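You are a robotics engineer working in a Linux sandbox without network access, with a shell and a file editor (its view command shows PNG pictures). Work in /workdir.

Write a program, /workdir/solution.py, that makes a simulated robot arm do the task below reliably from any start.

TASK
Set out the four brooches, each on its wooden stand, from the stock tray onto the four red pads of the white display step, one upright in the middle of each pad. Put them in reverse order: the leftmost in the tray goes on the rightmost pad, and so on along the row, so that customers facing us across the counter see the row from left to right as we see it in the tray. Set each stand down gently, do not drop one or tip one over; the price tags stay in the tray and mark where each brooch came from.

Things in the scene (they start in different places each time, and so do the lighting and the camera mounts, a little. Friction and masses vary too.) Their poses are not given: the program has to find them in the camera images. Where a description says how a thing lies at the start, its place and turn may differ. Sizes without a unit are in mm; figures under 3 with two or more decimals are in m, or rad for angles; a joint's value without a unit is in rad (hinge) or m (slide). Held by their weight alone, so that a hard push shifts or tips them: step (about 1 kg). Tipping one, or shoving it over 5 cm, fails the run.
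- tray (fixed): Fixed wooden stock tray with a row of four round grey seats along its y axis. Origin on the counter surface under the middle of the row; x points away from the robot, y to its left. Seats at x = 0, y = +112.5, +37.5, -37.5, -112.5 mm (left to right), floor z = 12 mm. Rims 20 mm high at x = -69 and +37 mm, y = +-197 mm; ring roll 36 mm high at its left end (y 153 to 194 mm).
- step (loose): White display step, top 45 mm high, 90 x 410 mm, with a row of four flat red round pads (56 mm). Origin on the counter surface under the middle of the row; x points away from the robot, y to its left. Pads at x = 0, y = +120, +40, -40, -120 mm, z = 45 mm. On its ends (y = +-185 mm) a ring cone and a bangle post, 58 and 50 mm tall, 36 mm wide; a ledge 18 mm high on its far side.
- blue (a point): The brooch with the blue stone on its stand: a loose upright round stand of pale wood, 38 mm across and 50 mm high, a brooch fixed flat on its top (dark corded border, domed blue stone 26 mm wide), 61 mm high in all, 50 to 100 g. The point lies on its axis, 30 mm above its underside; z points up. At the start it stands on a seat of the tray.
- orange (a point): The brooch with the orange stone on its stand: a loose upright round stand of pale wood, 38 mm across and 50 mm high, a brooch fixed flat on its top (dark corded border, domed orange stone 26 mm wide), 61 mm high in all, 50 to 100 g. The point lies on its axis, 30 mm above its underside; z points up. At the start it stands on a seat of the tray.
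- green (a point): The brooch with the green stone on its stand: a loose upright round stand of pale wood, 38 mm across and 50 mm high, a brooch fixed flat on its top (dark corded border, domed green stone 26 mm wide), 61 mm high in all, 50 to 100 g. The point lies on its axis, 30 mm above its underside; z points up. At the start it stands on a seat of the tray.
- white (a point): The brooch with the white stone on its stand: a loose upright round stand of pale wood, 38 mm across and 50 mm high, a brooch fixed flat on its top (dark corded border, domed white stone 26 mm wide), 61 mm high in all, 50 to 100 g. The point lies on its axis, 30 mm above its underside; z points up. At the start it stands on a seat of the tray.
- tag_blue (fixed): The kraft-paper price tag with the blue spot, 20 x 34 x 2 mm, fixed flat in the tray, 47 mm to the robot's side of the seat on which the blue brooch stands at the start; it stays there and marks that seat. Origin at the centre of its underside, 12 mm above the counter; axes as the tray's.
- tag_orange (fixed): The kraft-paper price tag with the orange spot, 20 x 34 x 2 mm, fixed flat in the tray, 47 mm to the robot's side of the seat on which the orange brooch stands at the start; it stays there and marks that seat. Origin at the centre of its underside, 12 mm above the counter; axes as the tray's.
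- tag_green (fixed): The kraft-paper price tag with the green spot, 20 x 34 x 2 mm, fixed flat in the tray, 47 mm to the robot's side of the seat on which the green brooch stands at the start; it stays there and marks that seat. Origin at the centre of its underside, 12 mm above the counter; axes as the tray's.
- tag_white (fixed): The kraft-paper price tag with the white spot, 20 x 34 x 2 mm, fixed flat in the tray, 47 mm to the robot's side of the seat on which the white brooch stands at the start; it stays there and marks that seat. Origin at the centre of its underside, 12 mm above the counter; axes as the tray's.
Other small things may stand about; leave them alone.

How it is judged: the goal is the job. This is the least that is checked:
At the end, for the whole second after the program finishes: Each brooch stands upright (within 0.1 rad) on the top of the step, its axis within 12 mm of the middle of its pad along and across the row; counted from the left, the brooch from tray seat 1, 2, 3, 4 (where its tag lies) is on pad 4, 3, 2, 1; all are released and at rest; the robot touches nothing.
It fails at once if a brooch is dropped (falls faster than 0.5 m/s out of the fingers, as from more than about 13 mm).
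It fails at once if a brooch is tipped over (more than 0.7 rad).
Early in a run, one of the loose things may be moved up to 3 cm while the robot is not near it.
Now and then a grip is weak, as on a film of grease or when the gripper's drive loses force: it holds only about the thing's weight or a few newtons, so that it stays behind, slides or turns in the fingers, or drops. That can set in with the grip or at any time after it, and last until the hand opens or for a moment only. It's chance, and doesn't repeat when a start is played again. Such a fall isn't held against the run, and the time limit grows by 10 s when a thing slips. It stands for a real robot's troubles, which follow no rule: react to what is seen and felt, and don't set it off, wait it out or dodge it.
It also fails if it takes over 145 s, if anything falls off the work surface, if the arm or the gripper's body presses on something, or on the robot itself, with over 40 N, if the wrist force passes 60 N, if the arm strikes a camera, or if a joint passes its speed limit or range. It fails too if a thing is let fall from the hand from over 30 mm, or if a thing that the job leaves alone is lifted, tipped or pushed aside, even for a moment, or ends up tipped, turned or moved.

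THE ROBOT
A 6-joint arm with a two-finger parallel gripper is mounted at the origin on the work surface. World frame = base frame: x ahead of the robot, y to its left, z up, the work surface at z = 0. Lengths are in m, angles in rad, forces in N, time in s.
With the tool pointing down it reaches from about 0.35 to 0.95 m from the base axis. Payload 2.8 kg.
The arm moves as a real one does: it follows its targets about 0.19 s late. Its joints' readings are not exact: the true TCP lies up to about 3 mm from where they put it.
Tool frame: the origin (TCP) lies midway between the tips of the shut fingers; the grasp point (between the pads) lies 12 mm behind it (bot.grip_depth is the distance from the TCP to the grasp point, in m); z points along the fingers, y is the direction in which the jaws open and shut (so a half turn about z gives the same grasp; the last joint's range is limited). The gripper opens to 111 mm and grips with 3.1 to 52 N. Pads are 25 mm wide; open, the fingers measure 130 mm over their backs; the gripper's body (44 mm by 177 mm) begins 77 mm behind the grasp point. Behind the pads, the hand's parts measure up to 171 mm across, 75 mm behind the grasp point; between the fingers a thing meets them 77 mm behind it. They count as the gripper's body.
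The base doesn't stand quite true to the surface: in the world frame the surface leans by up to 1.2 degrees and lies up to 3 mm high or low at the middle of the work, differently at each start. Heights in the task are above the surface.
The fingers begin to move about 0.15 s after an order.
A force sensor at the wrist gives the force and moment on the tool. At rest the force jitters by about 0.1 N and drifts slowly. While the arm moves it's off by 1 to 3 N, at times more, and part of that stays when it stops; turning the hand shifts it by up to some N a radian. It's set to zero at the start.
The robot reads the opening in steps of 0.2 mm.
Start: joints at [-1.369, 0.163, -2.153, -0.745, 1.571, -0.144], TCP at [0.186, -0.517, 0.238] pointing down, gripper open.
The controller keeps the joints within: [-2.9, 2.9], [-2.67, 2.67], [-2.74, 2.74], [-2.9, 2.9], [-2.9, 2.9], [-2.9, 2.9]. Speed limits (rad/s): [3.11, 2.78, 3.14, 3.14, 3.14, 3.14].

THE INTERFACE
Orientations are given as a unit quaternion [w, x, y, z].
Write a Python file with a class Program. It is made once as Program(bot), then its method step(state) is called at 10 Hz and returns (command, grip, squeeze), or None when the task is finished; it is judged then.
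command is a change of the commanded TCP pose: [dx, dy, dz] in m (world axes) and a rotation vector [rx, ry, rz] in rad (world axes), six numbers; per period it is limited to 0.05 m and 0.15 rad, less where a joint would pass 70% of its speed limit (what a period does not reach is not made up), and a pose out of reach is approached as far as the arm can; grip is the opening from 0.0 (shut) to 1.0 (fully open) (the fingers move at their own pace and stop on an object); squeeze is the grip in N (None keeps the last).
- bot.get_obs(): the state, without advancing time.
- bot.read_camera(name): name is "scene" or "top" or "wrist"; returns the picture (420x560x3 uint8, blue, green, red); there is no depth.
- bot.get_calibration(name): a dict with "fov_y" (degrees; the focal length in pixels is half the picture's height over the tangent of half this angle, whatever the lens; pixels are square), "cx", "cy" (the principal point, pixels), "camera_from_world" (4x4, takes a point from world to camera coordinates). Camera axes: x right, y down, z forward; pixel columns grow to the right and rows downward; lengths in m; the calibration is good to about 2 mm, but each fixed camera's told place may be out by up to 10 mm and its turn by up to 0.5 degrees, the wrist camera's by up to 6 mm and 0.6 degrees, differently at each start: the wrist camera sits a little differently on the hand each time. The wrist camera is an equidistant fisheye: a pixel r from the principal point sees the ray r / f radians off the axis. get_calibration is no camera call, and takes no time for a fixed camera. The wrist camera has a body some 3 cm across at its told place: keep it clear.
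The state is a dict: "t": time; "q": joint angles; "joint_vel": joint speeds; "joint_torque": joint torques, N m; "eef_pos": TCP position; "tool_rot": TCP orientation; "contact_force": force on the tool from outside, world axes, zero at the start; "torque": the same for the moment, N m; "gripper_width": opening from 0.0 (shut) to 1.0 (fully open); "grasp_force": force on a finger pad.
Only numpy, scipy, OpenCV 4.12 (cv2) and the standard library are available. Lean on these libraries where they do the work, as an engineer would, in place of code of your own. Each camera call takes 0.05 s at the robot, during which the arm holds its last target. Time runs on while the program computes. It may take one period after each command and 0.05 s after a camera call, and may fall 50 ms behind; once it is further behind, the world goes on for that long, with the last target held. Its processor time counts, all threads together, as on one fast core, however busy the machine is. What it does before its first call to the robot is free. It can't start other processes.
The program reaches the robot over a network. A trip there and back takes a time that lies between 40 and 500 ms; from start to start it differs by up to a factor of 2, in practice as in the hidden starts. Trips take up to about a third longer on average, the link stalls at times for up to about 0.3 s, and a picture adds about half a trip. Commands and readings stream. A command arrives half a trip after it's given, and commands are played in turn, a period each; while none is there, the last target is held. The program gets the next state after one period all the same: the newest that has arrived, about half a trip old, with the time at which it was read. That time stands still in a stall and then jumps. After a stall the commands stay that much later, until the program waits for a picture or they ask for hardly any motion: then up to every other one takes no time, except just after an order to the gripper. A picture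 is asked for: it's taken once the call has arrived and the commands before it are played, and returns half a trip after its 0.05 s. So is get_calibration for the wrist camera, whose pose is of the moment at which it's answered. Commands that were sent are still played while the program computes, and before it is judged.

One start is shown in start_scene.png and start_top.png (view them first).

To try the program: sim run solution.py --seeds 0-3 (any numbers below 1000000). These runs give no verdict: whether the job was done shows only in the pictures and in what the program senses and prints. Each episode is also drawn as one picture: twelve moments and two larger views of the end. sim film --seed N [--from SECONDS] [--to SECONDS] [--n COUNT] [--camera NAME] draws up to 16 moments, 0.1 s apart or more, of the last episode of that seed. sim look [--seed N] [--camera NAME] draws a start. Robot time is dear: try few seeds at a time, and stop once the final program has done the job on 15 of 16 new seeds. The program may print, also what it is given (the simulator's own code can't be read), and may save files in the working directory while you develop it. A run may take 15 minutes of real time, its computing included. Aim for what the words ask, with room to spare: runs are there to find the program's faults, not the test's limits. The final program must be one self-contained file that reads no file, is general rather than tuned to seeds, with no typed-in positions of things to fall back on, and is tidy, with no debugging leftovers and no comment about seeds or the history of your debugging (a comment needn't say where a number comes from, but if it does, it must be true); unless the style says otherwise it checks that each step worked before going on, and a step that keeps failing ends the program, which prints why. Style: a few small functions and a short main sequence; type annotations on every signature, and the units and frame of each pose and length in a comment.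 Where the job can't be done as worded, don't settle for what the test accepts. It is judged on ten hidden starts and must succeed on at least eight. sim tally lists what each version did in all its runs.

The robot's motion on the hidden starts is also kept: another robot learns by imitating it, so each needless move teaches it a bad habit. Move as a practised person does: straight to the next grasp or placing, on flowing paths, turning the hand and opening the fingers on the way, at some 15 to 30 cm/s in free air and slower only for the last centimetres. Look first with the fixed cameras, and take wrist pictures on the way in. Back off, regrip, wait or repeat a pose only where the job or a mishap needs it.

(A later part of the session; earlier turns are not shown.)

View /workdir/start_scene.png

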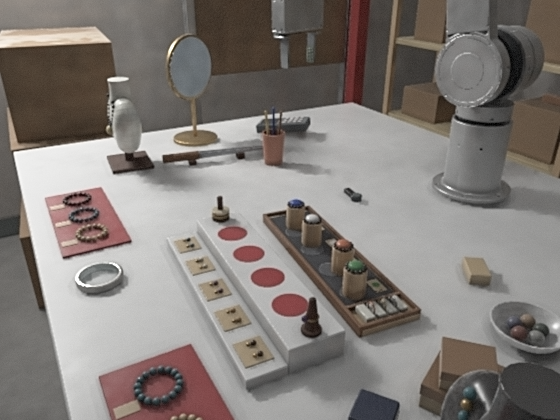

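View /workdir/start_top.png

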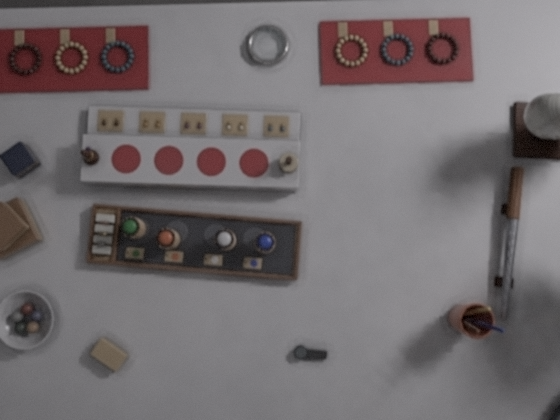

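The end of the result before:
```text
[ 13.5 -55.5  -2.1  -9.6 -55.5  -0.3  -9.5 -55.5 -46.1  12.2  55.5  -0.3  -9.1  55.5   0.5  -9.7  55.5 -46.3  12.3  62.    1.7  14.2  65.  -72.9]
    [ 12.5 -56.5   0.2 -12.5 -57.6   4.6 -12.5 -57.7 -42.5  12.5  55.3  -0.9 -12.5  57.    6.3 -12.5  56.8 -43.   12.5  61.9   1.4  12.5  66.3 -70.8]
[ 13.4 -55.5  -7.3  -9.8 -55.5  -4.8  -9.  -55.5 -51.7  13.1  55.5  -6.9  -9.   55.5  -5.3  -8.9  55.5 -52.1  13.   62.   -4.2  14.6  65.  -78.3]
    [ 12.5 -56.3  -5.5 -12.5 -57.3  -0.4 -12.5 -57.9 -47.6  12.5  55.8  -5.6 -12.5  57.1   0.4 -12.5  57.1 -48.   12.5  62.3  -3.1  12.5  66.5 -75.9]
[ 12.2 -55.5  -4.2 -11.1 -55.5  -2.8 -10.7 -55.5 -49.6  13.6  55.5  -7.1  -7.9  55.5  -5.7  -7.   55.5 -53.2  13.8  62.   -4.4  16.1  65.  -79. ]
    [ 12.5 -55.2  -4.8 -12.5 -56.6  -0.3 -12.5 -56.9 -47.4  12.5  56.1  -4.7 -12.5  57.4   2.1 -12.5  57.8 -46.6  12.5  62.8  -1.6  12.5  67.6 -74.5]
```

```bash
cd /workdir; cat > solution.py <<'E'
"""Set four brooches from the stock tray onto the display step, in reverse order.

Lengths are in m, angles in rad, forces in N, times in s. Points are in the world frame
unless a comment names another. A "height" is measured from the counter, which may lean.
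A "yaw" is about world z; at yaw 0 the jaws open along world x and the camera is on the right.
"""
from collections.abc import Callable, Generator
from dataclasses import dataclass
from typing import Any

import cv2
import numpy as np
from scipy.optimize import least_squares
from scipy.spatial.transform import Rotation

Array = np.ndarray
Motion = Generator[Array, None, Any]  # yields one change of TCP pose per period

COLOURS = ("blue", "orange", "green", "white")
PADS = np.array([[0, 0.12], [0, 0.04], [0, -0.04], [0, -0.12]])  # m, step frame, left to right
POSTS = np.array([[0, 0.185], [0, -0.185]])  # m, step frame: ring cone and bangle post
FLOOR_SIZE = np.array([0.10, 0.34])  # m, the tray's dark floor
FLOOR_H, STEP_H, POST_H = 0.012, 0.045, 0.103  # m, heights
STAND_R, STONE_R, PAD_R = 0.019, 0.013, 0.028  # m, radii
GRIP_H, STONE_H, TOP_H = 0.020, 0.056, 0.061  # m above a stand's underside: TCP, stone's rim, top
CLEARANCE = 0.020  # m, kept above whatever the hand or its load passes over
FIRST_LOOK_Z, SEARCH_Z = 0.16, 0.22  # m, world z of the TCP for pictures that take in both rows
FULL_WIDTH, OPEN_WIDTH = 0.111, 0.068  # m, between the jaws
SQUEEZE = 20.0  # N
PERIOD = 0.1  # s
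SPEED, CREEP = 0.18, 0.003  # m/s: mean in free air, and while feeling for a pad
TOLERANCE = 0.006  # m, from the middle of the pad
TRIES = 4
HAND_DOWN = Rotation.from_matrix([[0, -1, 0], [-1, 0, 0], [0, 0, -1]])  # world from tool, yaw 0
# m, tool frame: outline of the open hand's +y finger pad as the wrist camera sees it
FINGER_PAD = np.array([[12, 55.5, -3], [-10.5, 55.5, -3], [-10.5, 55.5, -49],
                       [-10.5, 58.5, -49], [12, 58.5, -49], [12, 58.5, -3]]) / 1000


class Failure(Exception):
    """The job cannot go on."""


# ---------------------------------------------------------------- geometry

def transform(rotation: Rotation, position: Array) -> Array:
    """4x4 pose with the given rotation and position (m)."""
    return np.vstack([np.c_[rotation.as_matrix(), position], [0, 0, 0, 1]])


def tool_pose(state: dict) -> Array:
    """Measured pose, world from tool (4x4, m)."""
    return transform(Rotation.from_quat(np.roll(state["tool_rot"], -1)), state["eef_pos"])


def lay_out(pose: Array, local: Array) -> Array:
    """World xy (m) of points given in the frame of a thing at pose (x, y, yaw)."""
    c, s = np.cos(pose[..., 2]), np.sin(pose[..., 2])
    x, y = local[..., 0], local[..., 1]
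    return pose[..., :2] + np.stack([c * x - s * y, s * x + c * y], -1)


def distance_to_segment(point: Array, a: Array, b: Array) -> float:
    """Distance (m) of a point from the segment ab, all world xy."""
    along = np.clip((point - a) @ (b - a) / max((b - a) @ (b - a), 1e-9), 0, 1)
    return float(np.linalg.norm(a + along * (b - a) - point))


@dataclass
class Lens:
    focal: float  # px
    centre: Array  # px
    fisheye: bool

    @staticmethod
    def of(calibration: dict, image: Array, fisheye: bool) -> "Lens":
        focal = image.shape[0] / 2 / np.tan(np.radians(calibration["fov_y"]) / 2)
        return Lens(focal, np.array([calibration["cx"], calibration["cy"]]), fisheye)

    def project(self, points: Array) -> Array:
        """Pixels of points given in the camera frame (m)."""
        off_axis = np.hypot(points[..., 0], points[..., 1]) + 1e-12
        scale = np.arctan2(off_axis, points[..., 2]) / off_axis if self.fisheye else 1 / points[..., 2]
        return self.centre + self.focal * scale[..., None] * points[..., :2]


class View:
    """A picture with the pose it was taken from, scaled so that the counter is white (1, 1, 1)."""

    def __init__(self, image: Array, lens: Lens, pose: Array) -> None:
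        self.image, self.lens, self.pose = image, lens, pose  # pose: world from camera, 4x4, m
        some = image[::8, ::8].reshape(-1, 3)
        self.white = np.median(some[some.min(1) >= np.median(some.min(1))], 0).astype(np.float32)

    def project(self, points: Array) -> Array:
        """Pixels of world points (m)."""
        return self.lens.project((points - self.pose[:3, 3]) @ self.pose[:3, :3])

    def sample(self, xy: Array, z: float) -> Array:
        """Colours (BGR) at a grid of world xy on the level z (m); black outside the picture."""
        pixels = self.project(np.dstack([xy, np.full(xy.shape[:2], z)])).astype(np.float32)
        return cv2.remap(self.image, pixels, None, cv2.INTER_LINEAR) / self.white

    def slide(self, point: Array, z: float) -> Array:
        """World point (m) on the level z that lies on the same line of sight as point."""
        eye = self.pose[:3, 3]
        return eye + (point - eye) * (z - eye[2]) / (point[2] - eye[2])


# ---------------------------------------------------------------- finding things in a picture

def disc_masks(colours: Array, kind: str) -> tuple[Array, Array]:
    """Where the colours fit the inside of a pad or stone, and where they fit its surround."""
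    h, s, v = cv2.split(cv2.cvtColor(colours, cv2.COLOR_BGR2HSV))
    if kind == "pad":
        return ((h > 335) | (h < 8)) & (s > 0.28) & (v > 0.25), (s < 0.22) & (v > 0.4)
    inside = {"blue": (h > 200) & (h < 260) & (s > 0.25) & (v > 0.35),
              "green": (h > 90) & (h < 170) & (s > 0.22) & (v > 0.3),
              "orange": (h > 5) & (h < 27) & (s > 0.3) & (v > 0.6),
              "white": (s < 0.17) & (v > 0.6)}[kind]
    return inside, (v < 0.62) & (v > 0.01)


def grid(centre: Array, reach: float, cell: float) -> Array:
    """Square grid of world xy (m) about centre."""
    steps = np.arange(-round(reach / cell), round(reach / cell) + 1) * cell
    return centre[:2] + np.dstack(np.meshgrid(steps, steps))


def ring_mean(mask: Array, inner: float, outer: float, cell: float) -> Array:
    """Share of a ring (radii in m) about each grid cell that the mask covers."""
    radius = np.linalg.norm(grid(np.zeros(2), outer, cell), axis=2)
    ring = ((radius >= inner) & (radius <= outer)).astype(np.float32)
    return cv2.filter2D(mask.astype(np.float32), -1, ring / ring.sum(), borderType=cv2.BORDER_CONSTANT)


def fit_rim(view: View, kind: str, centre: Array) -> tuple[Array, float] | None:
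    """Centre (world, m) and radius (m) of the level circle along a pad's or stone's edge."""
    radii = (PAD_R if kind == "pad" else STONE_R) + np.linspace(-0.004, 0.004, 25)
    angles = np.linspace(0, 2 * np.pi, 60, endpoint=False)
    spokes = np.c_[np.cos(angles), np.sin(angles)]
    for _ in range(2):
        colours = view.sample(centre[:2] + spokes[:, None] * radii[:, None], centre[2])
        inside, outside = disc_masks(colours, kind)
        signal = -colours[..., 1] if kind == "pad" else colours.max(2)
        fall = np.maximum(-np.gradient(cv2.blur(signal, (3, 1)), axis=1), 1e-6) ** 3
        edge = spokes * (fall @ radii / fall.sum(1))[:, None]
        seen = inside[:, :4].any(1) & outside[:, -5:].any(1)
        for limit in (0.002, 0.001, 0.0007):
            if seen.mean() < (0.35 if kind == "pad" else 0.7):
                return None
            fit = np.linalg.lstsq(np.c_[2 * edge, np.ones(60)][seen], (edge[seen] ** 2).sum(1))[0]
            radius = np.sqrt(fit[2] + fit[:2] @ fit[:2])
            seen &= abs(np.linalg.norm(edge - fit[:2], axis=1) - radius) < limit
        centre = centre + np.r_[fit[:2], 0]
    return centre, radius


def find_discs(view: View, kind: str, near: Array, reach: float, count: int = 1) -> list[tuple[Array, float]]:
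    """Up to count pads or stones within reach (m) of near, as (centre, radius) on near's level."""
    radius, least, cell = (PAD_R, 0.15, 0.003) if kind == "pad" else (STONE_R, 0.4, 0.002)
    xy = grid(near, reach + radius + 0.008, cell)
    inside, outside = disc_masks(view.sample(xy, near[2]), kind)
    if kind == "pad":
        score = ring_mean(inside, 0.020, 0.027, cell) * ring_mean(outside, 0.029, 0.036, cell)
    else:
        score = ring_mean(inside, 0, 0.011, cell) * ring_mean(outside, 0.014, 0.018, cell)
    score[np.linalg.norm(xy - near[:2], axis=2) > reach] = 0
    found = []
    for _ in range(count + 2):
        if score.max() < least or len(found) == count:
            break
        peak = xy[np.unravel_index(score.argmax(), score.shape)]
        score[np.linalg.norm(xy - peak, axis=2) < 1.5 * radius] = 0
        if rim := fit_rim(view, kind, np.r_[peak, near[2]]):
            found.append(rim)
    return found


def find_tray(top: View) -> Array:
    """Pose (world x, y, yaw) of the middle of the tray's dark floor."""
    cell = 0.003
    xy = grid(top.slide(top.pose[:3, 3] + top.pose[:3, 2], FLOOR_H), 0.45, cell)
    _, s, v = cv2.split(cv2.cvtColor(cv2.blur(top.sample(xy, FLOOR_H), (2, 2)), cv2.COLOR_BGR2HSV))
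    dark = ((v < 0.6) & (v > 0.01) & (s < 0.3)).astype(np.uint8)
    dark = cv2.morphologyEx(dark, cv2.MORPH_OPEN, np.ones((2, 2)))
    boxes = [cv2.minAreaRect(c) for c in cv2.findContours(dark, cv2.RETR_EXTERNAL, cv2.CHAIN_APPROX_SIMPLE)[0]]
    misfits = [np.linalg.norm(np.sort(size) * cell - FLOOR_SIZE) for _, size, _ in boxes]
    if min(misfits, default=np.inf) > 0.08:
        raise Failure("the tray is not in sight")
    middle, _, degrees = boxes[np.argmin(misfits)]
    return np.r_[xy[0, 0] + np.array(middle) * cell, np.radians((degrees + 45) % 90 - 45)]


def find_step(top: View, tray: Array) -> Array:
    """Pose (world x, y, yaw) of the step, from its four pads near the tray (x, y, yaw)."""
    pads = np.array([c[:2] for c, _ in find_discs(top, "pad", np.r_[tray[:2], STEP_H], 0.42, 4)])
    if len(pads) == 4:
        pads = pads[np.argsort(-pads[:, 1])]
        along = pads[0] - pads[3]
        pose = np.r_[pads.mean(0), np.arctan2(-along[0], along[1])]
        if abs(lay_out(pose, PADS) - pads).max() < 0.01:
            return pose
    raise Failure("the row of four pads is not in sight")


def find_finger(view: View, outline: Array) -> Array:
    """Pixel of a finger pad's middle; view.pose and outline are in the tool frame (m)."""
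    margin = 24  # px
    corners = view.project(outline)
    x, y, w, h = cv2.boundingRect(corners.astype(np.float32)) + np.array([-4, -4, 8, 8])
    shape = cv2.fillPoly(np.zeros((h, w), np.uint8), [np.int32((corners - [x, y]) * 16)], 255, cv2.LINE_AA, 4)
    b, g, r = cv2.split(view.image[y - margin:y + h + margin, x - margin:x + w + margin] / view.white)
    dark_green = np.clip(4 * (g - np.maximum(r, b)), 0, None) - g
    slopes = [[cv2.Sobel(cv2.GaussianBlur(im, (0, 0), 1), cv2.CV_32F, d, 1 - d) for d in (0, 1)]
              for im in (dark_green, shape.astype(np.float32))]
    strength = np.hypot(*slopes[0]) + 0.3
    score = sum(cv2.matchTemplate(a / strength, t, cv2.TM_CCORR) for a, t in zip(*slopes))
    best = cv2.minMaxLoc(cv2.resize(score, None, fx=4, fy=4, interpolation=cv2.INTER_CUBIC))[3]
    return view.project(outline.mean(0)) + (np.array(best) + 0.5) / 4 - 0.5 - margin


# ---------------------------------------------------------------- what is known of the scene

class Scene:
    """Poses of the step and stands, the counter's plane and the wrist camera's true mount.

    All are fitted together to everything the wrist camera has seen, its own fingers included.
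    """

    def __init__(self, top: View, wrist: View) -> None:
        """From the top picture, and a wrist picture of the open hand posed in the tool frame."""
        self.tray = find_tray(top)  # world x, y, yaw
        self.poses = [find_step(top, self.tray)]  # world x, y, yaw: one entry per place a thing has had
        self.index = {"step": 0}  # each thing's present entry in poses
        self.support = {"step": 0.0}  # m, height each thing stands at
        for colour in COLOURS:
            found = find_discs(top, colour, np.r_[self.tray[:2], FLOOR_H + STONE_H], 0.17)
            if not found:
                raise Failure(f"the {colour} brooch is not in the tray")
            self.put(colour, found[0][0], FLOOR_H)
        self.lens, self.told_mount = wrist.lens, wrist.pose  # tool from camera, 4x4, m
        outlines = (FINGER_PAD, FINGER_PAD * [1, -1, 1])
        self.fingers = np.array([o.mean(0) for o in outlines])  # m, tool frame
        self.finger_pixels = np.array([find_finger(wrist, o) for o in outlines])
        self.errors = np.zeros(9)  # mount shift (m) and turn (rad), counter's z (m) and two slopes
        self.sightings = []  # (entry in poses, local xy, height, tool from world, pixel)
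        self.refit()

    def put(self, name: str, xy: Array, support: float) -> None:
        """Note that a thing now stands at world xy on the height support (m)."""
        self.poses.append(np.r_[xy[:2], self.pose(name)[2] if name in self.index else 0])
        self.index[name], self.support[name] = len(self.poses) - 1, support

    def pose(self, name: str) -> Array:
        """World x, y (m) and yaw of a thing."""
        return self.poses[self.index[name]]

    def point(self, xy: Array, height: float | Array) -> Array:
        """World point (m) at a height above the counter."""
        z = height + self.errors[6] + (xy[..., :2] - self.tray[:2]) @ self.errors[7:]
        return np.concatenate([xy[..., :2], z[..., None]], -1)

    def stand(self, colour: str, above: float = 0.0) -> Array:
        """World point (m) on a stand's axis, above its underside."""
        return self.point(self.pose(colour), self.support[colour] + above)

    def pads(self) -> Array:
        """Middles of the pads (world, m), left to right."""
        return self.point(lay_out(self.pose("step"), PADS), STEP_H)

    def mount(self) -> Array:
        """Tool from wrist camera (4x4, m)."""
        turn = Rotation.from_rotvec(self.errors[3:6]) * Rotation.from_matrix(self.told_mount[:3, :3])
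        return transform(turn, self.told_mount[:3, 3] + self.errors[:3])

    def obstacles(self, but: str) -> list[Array]:
        """Tops (world, m) of the step's posts and of all stands but one."""
        posts = self.point(lay_out(self.pose("step"), POSTS), POST_H)
        return [*posts, *(self.stand(c, TOP_H) for c in COLOURS if c != but)]

    def see_stones(self, view: View, colours: list[str], reach: float) -> dict[str, Array]:
        """Record the stones found within reach (m); returns how far (world xy, m) each was off."""
        shifts = {}
        for colour in colours:
            expected = self.stand(colour, STONE_H)
            for centre, _ in find_discs(view, colour, expected, reach):
                shifts[colour] = (centre - expected)[:2]
                self.record(view, colour, shifts[colour], [(np.zeros(2), centre)])
        return shifts

    def see_pads(self, view: View) -> list[int]:
        """Record the pads found; returns their numbers."""
        pads = self.pads()
        found = {i: c for i, pad in enumerate(pads) for c, _ in find_discs(view, "pad", pad, 0.04)}
        if found:
            shift = np.mean([(c - pads[i])[:2] for i, c in found.items()], 0)
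            self.record(view, "step", shift, [(PADS[i], c) for i, c in found.items()])
        return list(found)

    def record(self, view: View, name: str, shift: Array, marks: list[tuple[Array, Array]]) -> None:
        """Add marks (xy in the thing's frame, world point; m) of a thing seen shift (world xy) off."""
        if np.linalg.norm(shift) > 0.004:
            self.put(name, self.pose(name)[:2] + shift, self.support[name])
        height = STEP_H if name == "step" else self.support[name] + STONE_H
        tool_from_world = self.mount() @ np.linalg.inv(view.pose)
        self.sightings += [(self.index[name], local, height, tool_from_world, view.project(centre))
                           for local, centre in marks]

    def refit(self) -> None:
        """Least-squares fit of the errors and poses to the sightings."""
        spread = np.array([0.003] * 3 + [0.005] * 3 + [0.003, 0.01, 0.01])
        before, errors = np.array(self.poses), self.errors
        columns = [np.array(c) for c in zip(*self.sightings)]

        def misfit(change: Array) -> Array:
            self.errors = errors + change[:9]
            self.poses = before + change[9:].reshape(-1, 3)
            points, pixels = self.fingers, self.finger_pixels
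            if columns:
                entry, local, height, tool, seen = columns
                world = self.point(lay_out(self.poses[entry], local), height)
                points = np.vstack([points, np.einsum("nij,nj->ni", tool[:, :3, :3], world) + tool[:, :3, 3]])
                pixels = np.vstack([pixels, seen])
            mount = self.mount()
            off = (self.lens.project((points - mount[:3, 3]) @ mount[:3, :3]) - pixels).ravel()
            softened = off / (1 + (off / 2) ** 2) ** 0.25
            return np.r_[softened / 0.7, self.errors / spread, change[9:] / 0.05]

        misfit(least_squares(misfit, np.zeros(9 + before.size), method="lm", ftol=1e-3).x)
        self.poses = list(self.poses)


# ---------------------------------------------------------------- planning

def passing_z(scene: Scene, colour: str, a: Array, b: Array, half_width: float) -> float:
    """Lowest world z (m) at which a body may go straight from a to b (world xy, m)."""
    near = [top[2] for top in scene.obstacles(colour)
            if distance_to_segment(top[:2], a[:2], b[:2]) < half_width + STAND_R]
    return max([scene.pads()[:, 2].max(), *near]) + CLEARANCE


def grasp_yaw(scene: Scene, colour: str) -> float:
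    """The yaw nearest to the tray's at which the open fingers keep off the stand's neighbours."""
    def room(yaw: float) -> float:
        pose = np.r_[scene.pose(colour)[:2], yaw]
        a, b = lay_out(pose, np.array([[0.7, 0], [-0.7, 0]]) * OPEN_WIDTH / 1.1)
        return min(0.040, *(distance_to_segment(top[:2], a, b) for top in scene.obstacles(colour)))

    return max(scene.tray[2] + np.array([0, 0.2, -0.2, 0.4, -0.4, 0.7, -0.7, 1.0, 1.4]), key=room)


def ease(phase: float) -> float:
    """Minimum-jerk rise from 0 to 1 as phase goes from 0 to 1."""
    u = min(max(phase, 0.0), 1.0)
    return u ** 3 * (10 - 15 * u + 6 * u * u)


# ---------------------------------------------------------------- the robot

class Program:
    def __init__(self, bot: Any) -> None:
        self.bot = bot
        self.state = bot.get_obs()
        self.position = np.array(self.state["eef_pos"])  # m, commanded TCP, world
        self.rotation = Rotation.from_matrix(tool_pose(self.state)[:3, :3])  # commanded, world from tool
        self.opening = FULL_WIDTH  # m, commanded
        self.job = self.set_out()

    def step(self, state: dict) -> tuple[Array, float, float] | None:
        self.state = state
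        try:
            return next(self.job), self.opening / FULL_WIDTH, SQUEEZE
        except Failure as why:
            print(f"Stopped: {why}.")
        except StopIteration:
            print("All four brooches are set out.")
        return None

    def set_out(self) -> Motion:
        """The main sequence: the tray's row from its right end, onto the pads from their left."""
        self.scene = self.survey()
        along_row = lay_out(np.r_[0, 0, self.scene.tray[2]], np.array([0, 1]))
        row = sorted(COLOURS, key=lambda colour: self.scene.pose(colour)[:2] @ along_row)
        yield from self.come_in(row[0])
        for pad, colour in enumerate(row):
            yield from self.transfer(colour, pad)
        yield from self.move([np.r_[self.position[:2], self.scene.stand(row[-1], TOP_H + 2 * CLEARANCE)[2]]])

    def transfer(self, colour: str, pad: int) -> Motion:
        """Bring one stand to its pad, starting again if it slips or ends up off the middle."""
        for _ in range(TRIES):
            trouble = yield from self.pick(colour)
            trouble = trouble or (yield from self.place(colour, pad))
            if not trouble:
                return
            print(f"{self.state['t']:.1f} s: the {colour} brooch {trouble}.")
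            self.opening = OPEN_WIDTH
            yield from self.hold(3)
        raise Failure(f"after {TRIES} tries the {colour} brooch {trouble}")

    def survey(self) -> Scene:
        """Look with the top camera, and at the open fingers with the wrist camera."""
        views = []
        for name, frame in (("top", np.eye(4)), ("wrist", tool_pose(self.state))):
            image, told = self.bot.read_camera(name), self.bot.get_calibration(name)
            pose = np.linalg.inv(np.array(told["camera_from_world"]) @ frame)
            views.append(View(image, Lens.of(told, image, name == "wrist"), pose))
        return Scene(*views)

    def come_in(self, colour: str) -> Motion:
        """Go above the first stand and correct the top camera's findings from there."""
        scene = self.scene
        self.opening = OPEN_WIDTH
        yield from self.move([np.r_[scene.pose(colour)[:2], FIRST_LOOK_Z]], grasp_yaw(scene, colour))
        view = yield from self.look()
        shifts = scene.see_stones(view, COLOURS, 0.06)
        if not shifts:
            raise Failure("the wrist camera sees no brooch in the tray")
        shift = np.median(list(shifts.values()), 0)
        for name in ("step", *(c for c in COLOURS if c not in shifts)):
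            scene.pose(name)[:2] += shift
        scene.tray[:2] += shift
        scene.see_pads(view)
        scene.refit()
        self.in_sight = colour if colour in shifts else None

    def pick(self, colour: str) -> Motion:
        """Grip a stand across the row; returns what went wrong, if anything."""
        scene = self.scene
        if self.in_sight != colour:
            hover = scene.stand(colour, TOP_H + CLEARANCE + 0.01)
            yield from self.travel(colour, hover, grasp_yaw(scene, colour), 0.055)
            view = yield from self.look()
            if colour not in scene.see_stones(view, COLOURS, 0.05):
                yield from self.search(colour)
            scene.refit()
        self.in_sight = None
        grip = scene.stand(colour, GRIP_H)
        above = np.r_[grip[:2], min(self.position[2], grip[2] + TOP_H)]
        if not (yield from self.move([above, grip], grasp_yaw(scene, colour), self.pressing(8.0))):
            yield from self.move([above])
            return "was in the way of a finger"
        self.opening = 0.0
        view = yield from self.look()
        if scene.see_stones(view, [colour], 0.01):
            scene.refit()
        for _ in range(8):
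            if self.state["grasp_force"] > SQUEEZE / 2:
                break
            yield from self.hold(1)
        else:
            return "was gripped too weakly"
        self.held = np.linalg.solve(tool_pose(self.state), np.r_[scene.stand(colour, STONE_H), 1])  # tool frame
        return "was missed" if self.empty() else None

    def place(self, colour: str, pad: int) -> Motion:
        """Carry the held stand to a pad and set it down; returns what went wrong, if anything."""
        scene = self.scene
        yaw = scene.pose("step")[2]
        hover = scene.pads()[pad] + [0, 0, GRIP_H + 2 * CLEARANCE]
        if not (yield from self.travel(colour, hover, yaw, 0.04, GRIP_H, self.empty)):
            return "slipped out of the fingers"
        view = yield from self.look()
        if not scene.see_pads(view):
            raise Failure("no pad is in sight under the hand")
        scene.refit()
        hang = self.measure_hang(view, colour)
        if hang is None or self.empty():
            return "slipped out of the fingers"
        yield from self.set_down(scene.pads()[pad] - hang)
        self.opening = OPEN_WIDTH
        scene.put(colour, scene.pads()[pad], STEP_H)
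        view = yield from self.look()
        shift = scene.see_stones(view, [colour], 0.03).get(colour)
        if shift is None or np.linalg.norm(shift) > TOLERANCE:
            return "is not in the middle of its pad"
        return None

    def measure_hang(self, view: View, colour: str) -> Array | None:
        """From the TCP to the held stand's underside (world axes, m), allowing for its sliding."""
        tool = tool_pose(self.state)
        gripped = (tool @ self.held)[:3]
        found = find_discs(view, colour, gripped, 0.02)
        if not found:
            return None
        sight = found[0][0] - view.pose[:3, 3]
        level = tool[:3, 0]
        stone = view.pose[:3, 3] + sight * ((gripped - view.pose[:3, 3]) @ level) / (sight @ level)
        return stone - [0, 0, STONE_H] - tool[:3, 3]

    def set_down(self, contact: Array) -> Motion:
        """Lower to the TCP point (world, m) at which the stand should touch, and feel for the pad."""
        above = np.r_[contact[:2], min(self.position[2], contact[2] + 0.03)]
        touching = self.pressing(2.0)
        yield from self.move([above, contact + [0, 0, 0.0005]], stop=self.pressing(6.0))
        while not touching() and not self.empty() and self.position[2] > contact[2] - 0.006:
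            yield self.command(self.position - [0, 0, CREEP * PERIOD], self.rotation)
        self.opening = OPEN_WIDTH
        yield self.command(np.r_[self.position[:2], self.state["eef_pos"][2]], self.rotation)

    def search(self, colour: str) -> Motion:
        raise Failure(f"the {colour} brooch is lost")
        yield

    def travel(self, colour: str, goal: Array, yaw: float, half_width: float, hang: float = 0.0,
               stop: Callable[[], bool] | None = None) -> Motion:
        """Arc over what is in the way to above goal (world, m), with a load that hangs below the TCP (m)."""
        start = self.position
        z = max(start[2], goal[2], hang + passing_z(self.scene, colour, start, goal, half_width))
        if not hang:
            z = max(z, self.scene.stand(self.last or colour, TOP_H + CLEARANCE)[2])
        self.last = colour
        return (yield from self.move([np.r_[start[:2], z], np.r_[goal[:2], z]], yaw, stop))

    last = None

    def move(self, points: list[Array], yaw: float | None = None, stop: Callable[[], bool] | None = None) -> Motion:
        """Flow through TCP points (world, m), rounding the corners; False if stop cut it short."""
        start, rotation = self.position, self.rotation
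        turn = np.zeros(3) if yaw is None else (Rotation.from_euler("z", yaw) * HAND_DOWN * rotation.inv()).as_rotvec()
        legs = np.diff([start, *points], axis=0)
        lengths = np.linalg.norm(legs, axis=1)
        spans = np.maximum(lengths / SPEED, 3.3 * np.sqrt(lengths)) + 1e-3
        begins = np.r_[0, np.cumsum(spans[:-1] - 0.55 * np.minimum(spans[:-1], spans[1:]))]
        end = max(begins[-1] + spans[-1], np.linalg.norm(turn) / 0.7)
        for t in np.arange(1, np.ceil(end / PERIOD) + 1) * PERIOD:
            if stop and stop():
                return False
            done = np.array([ease(phase) for phase in (t - begins) / spans])
            yield self.command(start + done @ legs, Rotation.from_rotvec(turn * ease(t / end)) * rotation)
        return True

    def command(self, position: Array, rotation: Rotation) -> Array:
        """The change that takes the commanded TCP to a pose (world, m)."""
        change = np.r_[position - self.position, (rotation * self.rotation.inv()).as_rotvec()]
        self.position, self.rotation = position, rotation
        return change

    def hold(self, periods: int) -> Motion:
        for _ in range(periods):
            yield np.zeros(6)

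    def look(self) -> Motion:
        """Let the arm catch up and return a wrist view."""
        yield from self.hold(2)
        image = self.bot.read_camera("wrist")
        self.state = self.bot.get_obs()
        return View(image, self.scene.lens, tool_pose(self.state) @ self.scene.mount())

    def empty(self) -> bool:
        """Whether the jaws have shut further than a stand would let them."""
        return self.state["gripper_width"] * FULL_WIDTH < 2 * STAND_R - 0.005

    def pressing(self, force: float) -> Callable[[], bool]:
        """A test of whether the upward force on the hand has grown by force (N) from now."""
        free = self.state["contact_force"][2]
        return lambda: self.state["contact_force"][2] > free + force
E
cat > t1.py <<'E'
import pickle,glob,time
from solution import *
np.set_printoptions(precision=1,suppress=True,linewidth=160)
ims=[];E=[]
ds=[pickle.load(open(f,'rb')) for f in sorted(glob.glob('data/d_*.pkl'))]
for d in ds:
    t=time.process_time()
    vs=[View(d[n],Lens.of(d[n+'_cal'],d[n],n=='wrist'),np.linalg.inv(d[n+'_cal']['camera_from_world']@f)) for n,f in (('top',np.eye(4)),('wrist',tool_pose(d['st'])))]
    s=Scene(*vs); t=time.process_time()-t
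    print('%.2f'%t,s.tray*[1e3,1e3,57.3],s.pose('step')*[1e3,1e3,57.3],s.errors[:6]*[1e3,1e3,1e3,57,57,57],s.finger_pixels.ravel()); E.append(s.errors)
    top=d['top'].copy()
    for p in [*s.pads(),*[s.stand(c,STONE_H) for c in COLOURS],*s.point(lay_out(s.tray,np.array([[1,1],[1,-1],[-1,-1],[-1,1]])*FLOOR_SIZE/2),.012)]:
        cv2.circle(top,np.int32(vs[0].project(p)+.5),2,(0,255,255),-1)
    w=cv2.resize(d['wrist'],None,fx=2,fy=2)
    for o,px in zip((FINGER_PAD,FINGER_PAD*[1,-1,1]),s.finger_pixels):
        cv2.polylines(w,[np.int32((vs[1].project(o)-vs[1].project(o.mean(0))+px)*2+1)],True,(0,0,255))
    ims.append(np.hstack([top[80:320,50:450],w[490:730,160:360],w[490:730,680:880]]))
print(np.mean(E,0)*1e3)
cv2.imwrite('a.png',np.vstack([np.hstack(ims[i:i+2]) for i in (0,2,4,6)]))
E
python3 t1.py
```

View /workdir/a.png

```text
0.44 [489.6 -15.    0.6] [641.3  23.2  -4.7] [-0.5  0.   3.6 -0.3  0.   0.5] [382.  302.  130.9 302.9]
0.45 [481.4  92.1  -6.9] [659.8 153.    2.6] [ 2.9 -1.3  2.7 -0.4  0.1  0.6] [383.9 307.  136.  310.1]
0.41 [467.4  69.8   6.1] [623.5 -90.2  -1.3] [ 1.8  3.5  2.1 -0.1  0.1  0. ] [372.6 306.7 125.9 302.8]
0.42 [500.5  41.2  -5.9] [639.4 122.8  -6.3] [ 3.3 -0.5  0.4  0.1  0.1 -0.1] [380.8 308.  136.4 303.6]
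0.41 [454.1 -85.2  -6.1] [ 657.2 -128.3   -4.9] [-0.7 -0.1 -2.9 -0.3 -0.1  0.6] [379.  292.7 136.4 295.9]
0.41 [461.  -78.6  -1.6] [635.5  -6.   -2. ] [ 0.1 -1.6  5.  -0.2  0.1  0.4] [386.6 305.  133.7 305.6]
Traceback (most recent call last):
  File "/workdir/t1.py", line 9, in <module>
    s=Scene(*vs); t=time.process_time()-t
  File "/workdir/solution.py", line 233, in __init__
    self.tray = find_tray(top)  # world x, y, yaw
                ~~~~~~~~~^^^^^
  File "/workdir/solution.py", line 190, in find_tray
    raise Failure("the tray is not in sight")
solution.Failure: the tray is not in sight
```

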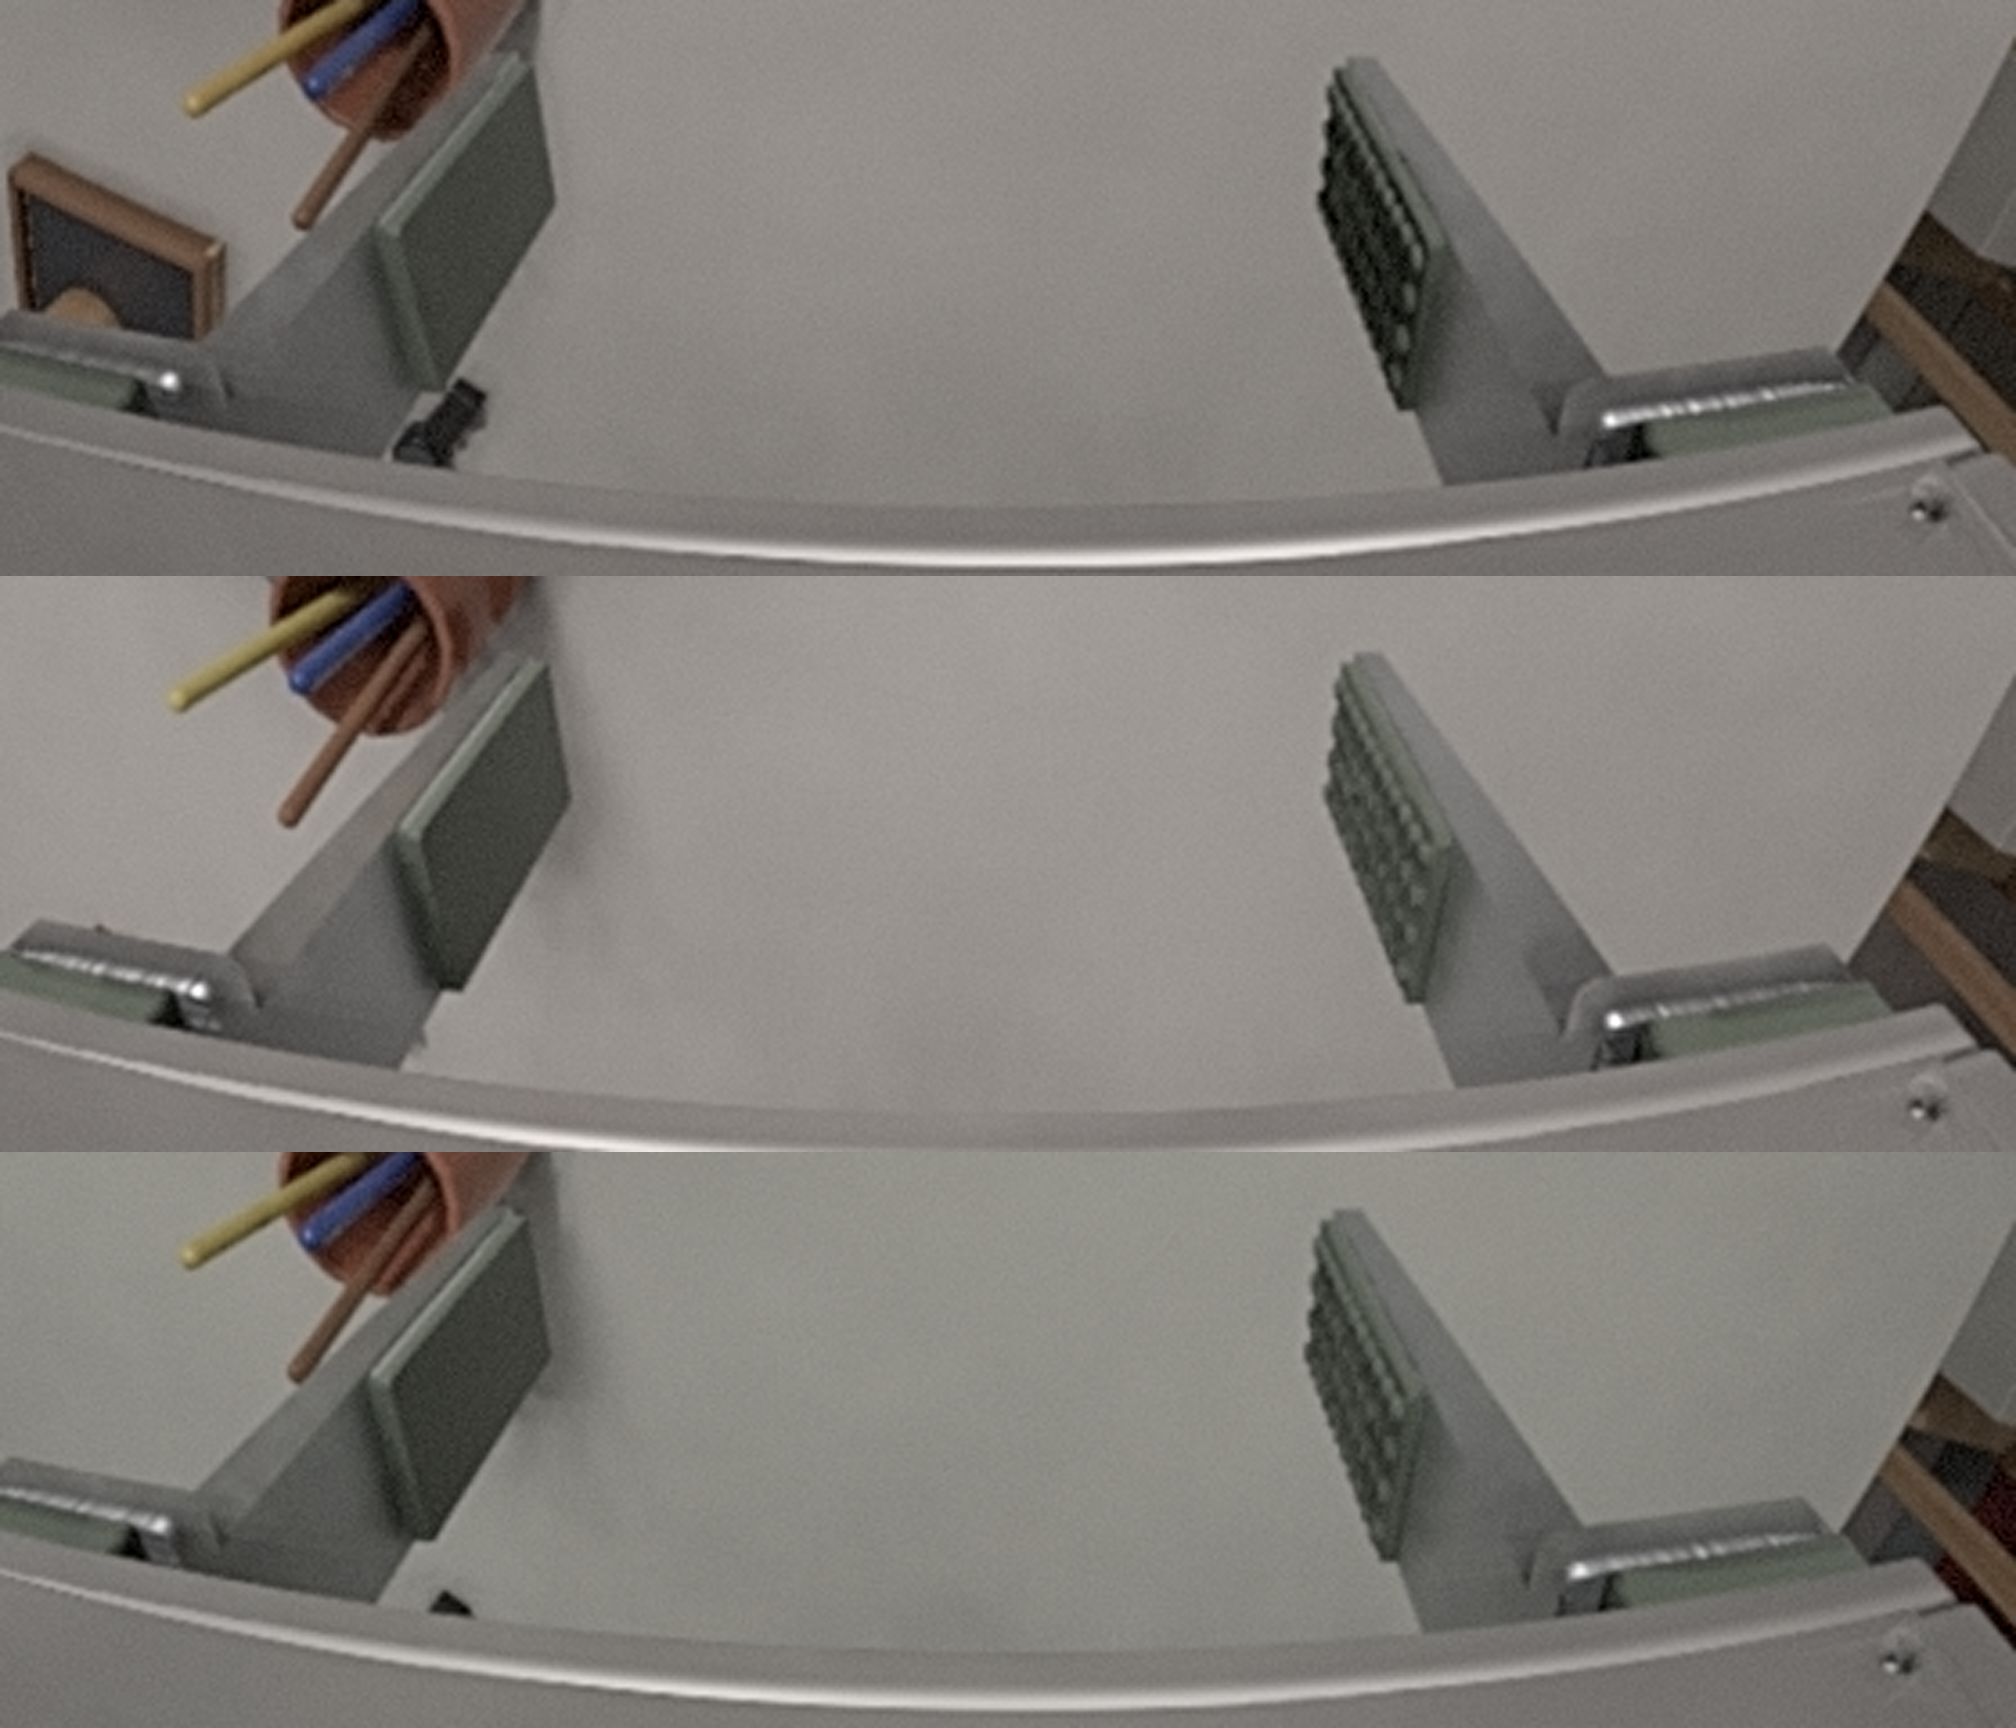

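```bash
cd /workdir; python3 - <<'E'
s=open('solution.py').read()
a=s.index('def find_tray'); b=s.index('def find_step')
s=s[:a]+'''def find_tray(top: View) -> Array:
    """Pose (world x, y, yaw) of the middle of the tray: a dark oblong on the white counter."""
    cell = 0.005
    xy = grid(top.slide(top.pose[:3, 3] + top.pose[:3, 2], FLOOR_H), 0.45, cell)
    darkest = top.sample(xy, FLOOR_H).min(2)
    dark = ((darkest < 0.62) & (darkest > 0)).astype(np.float32)
    matches = []
    for yaw in np.arange(-0.4, 0.41, 0.04):
        beyond = (abs(lay_out(np.r_[0, 0, -yaw], grid(np.zeros(2), 0.23, cell))) - TRAY_SIZE / 2).max(2)
        inside, around = beyond < 0, (beyond > 0.003) & (beyond < 0.02)
        score = cv2.filter2D(dark, -1, inside / inside.sum() - 0.5 * around / around.sum())
        _, best, _, (column, row) = cv2.minMaxLoc(score)
        matches.append((best, *xy[row, column], yaw))
    if max(matches)[0] < 0.55:
        raise Failure("the tray is not in sight")
    return np.array(max(matches)[1:])


'''+s[b:]
s=s.replace('''FLOOR_SIZE = np.array([0.10, 0.34])  # m, the tray's dark floor''','''TRAY_SIZE = np.array([0.112, 0.40])  # m, tray frame, over the rims''')
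s=s.replace("        matches.append((best","        matches.append((best").replace("TRIES = 4","TRIES = 4")
s=s.replace("Array = np.ndarray\n","cv2.setNumThreads(1)\n\nArray = np.ndarray\n")
s=s.replace("FLOOR_H + STONE_H], 0.17)","FLOOR_H + STONE_H], 0.19)")
open('solution.py','w').write(s)
E
sed -i 's/FLOOR_SIZE/TRAY_SIZE/' t1.py; python3 t1.py;  python3 -m cProfile -s cumtime t1.py | grep solution.py | head -14
```

View /workdir/a.png

```text
0.59 [484.2 -23.7   2.3] [641.3  23.2  -4.7] [-0.5  0.   3.6 -0.3  0.   0.5] [382.  302.  130.9 302.9]
0.60 [477.8  82.9  -6.9] [659.8 153.    2.6] [ 2.9 -1.3  2.7 -0.4  0.1  0.6] [383.9 307.  136.  310.1]
0.59 [469.   67.4   6.9] [623.5 -90.2  -1.3] [ 1.8  3.5  2.1 -0.1  0.1  0. ] [372.6 306.7 125.9 302.8]
0.65 [496.2  34.5  -6.9] [639.4 122.8  -6.3] [ 3.3 -0.5  0.4  0.1  0.1 -0.1] [380.8 308.  136.4 303.6]
0.75 [444.7 -90.7  -6.9] [ 657.2 -128.3   -4.9] [-0.7 -0.1 -2.9 -0.3 -0.1  0.6] [379.  292.7 136.4 295.9]
        6    0.005    0.001    4.165    0.694 solution.py:236(__init__)
        6    0.034    0.006    1.943    0.324 solution.py:182(find_tray)
       29    0.079    0.003    1.787    0.062 solution.py:161(find_discs)
        1    0.001    0.001    1.197    1.197 solution.py:1(<module>)
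       58    0.003    0.000    0.939    0.016 solution.py:132(ring_mean)
        6    0.002    0.000    0.899    0.150 solution.py:200(find_step)
      128    0.031    0.000    0.437    0.003 solution.py:101(sample)
      228    0.133    0.001    0.322    0.001 solution.py:97(project)
        5    0.000    0.000    0.294    0.059 solution.py:315(refit)
      805    0.024    0.000    0.247    0.000 solution.py:321(misfit)
     1033    0.201    0.000    0.201    0.000 solution.py:82(project)
      805    0.051    0.000    0.186    0.000 solution.py:277(mount)
       47    0.031    0.001    0.159    0.003 solution.py:139(fit_rim)
       10    0.006    0.001    0.131    0.013 solution.py:212(find_finger)
Traceback (most recent call last):
  File "/workdir/t1.py", line 9, in <module>
    s=Scene(*vs); t=time.process_time()-t
  File "/workdir/solution.py", line 245, in __init__
    raise Failure(f"the {colour} brooch is not in the tray")
solution.Failure: the green brooch is not in the tray
Traceback (most recent call last):
  File "t1.py", line 9, in <module>
    s=Scene(*vs); t=time.process_time()-t
  File "/workdir/solution.py", line 245, in __init__
    raise Failure(f"the {colour} brooch is not in the tray")
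solution.Failure: the green brooch is not in the tray
```

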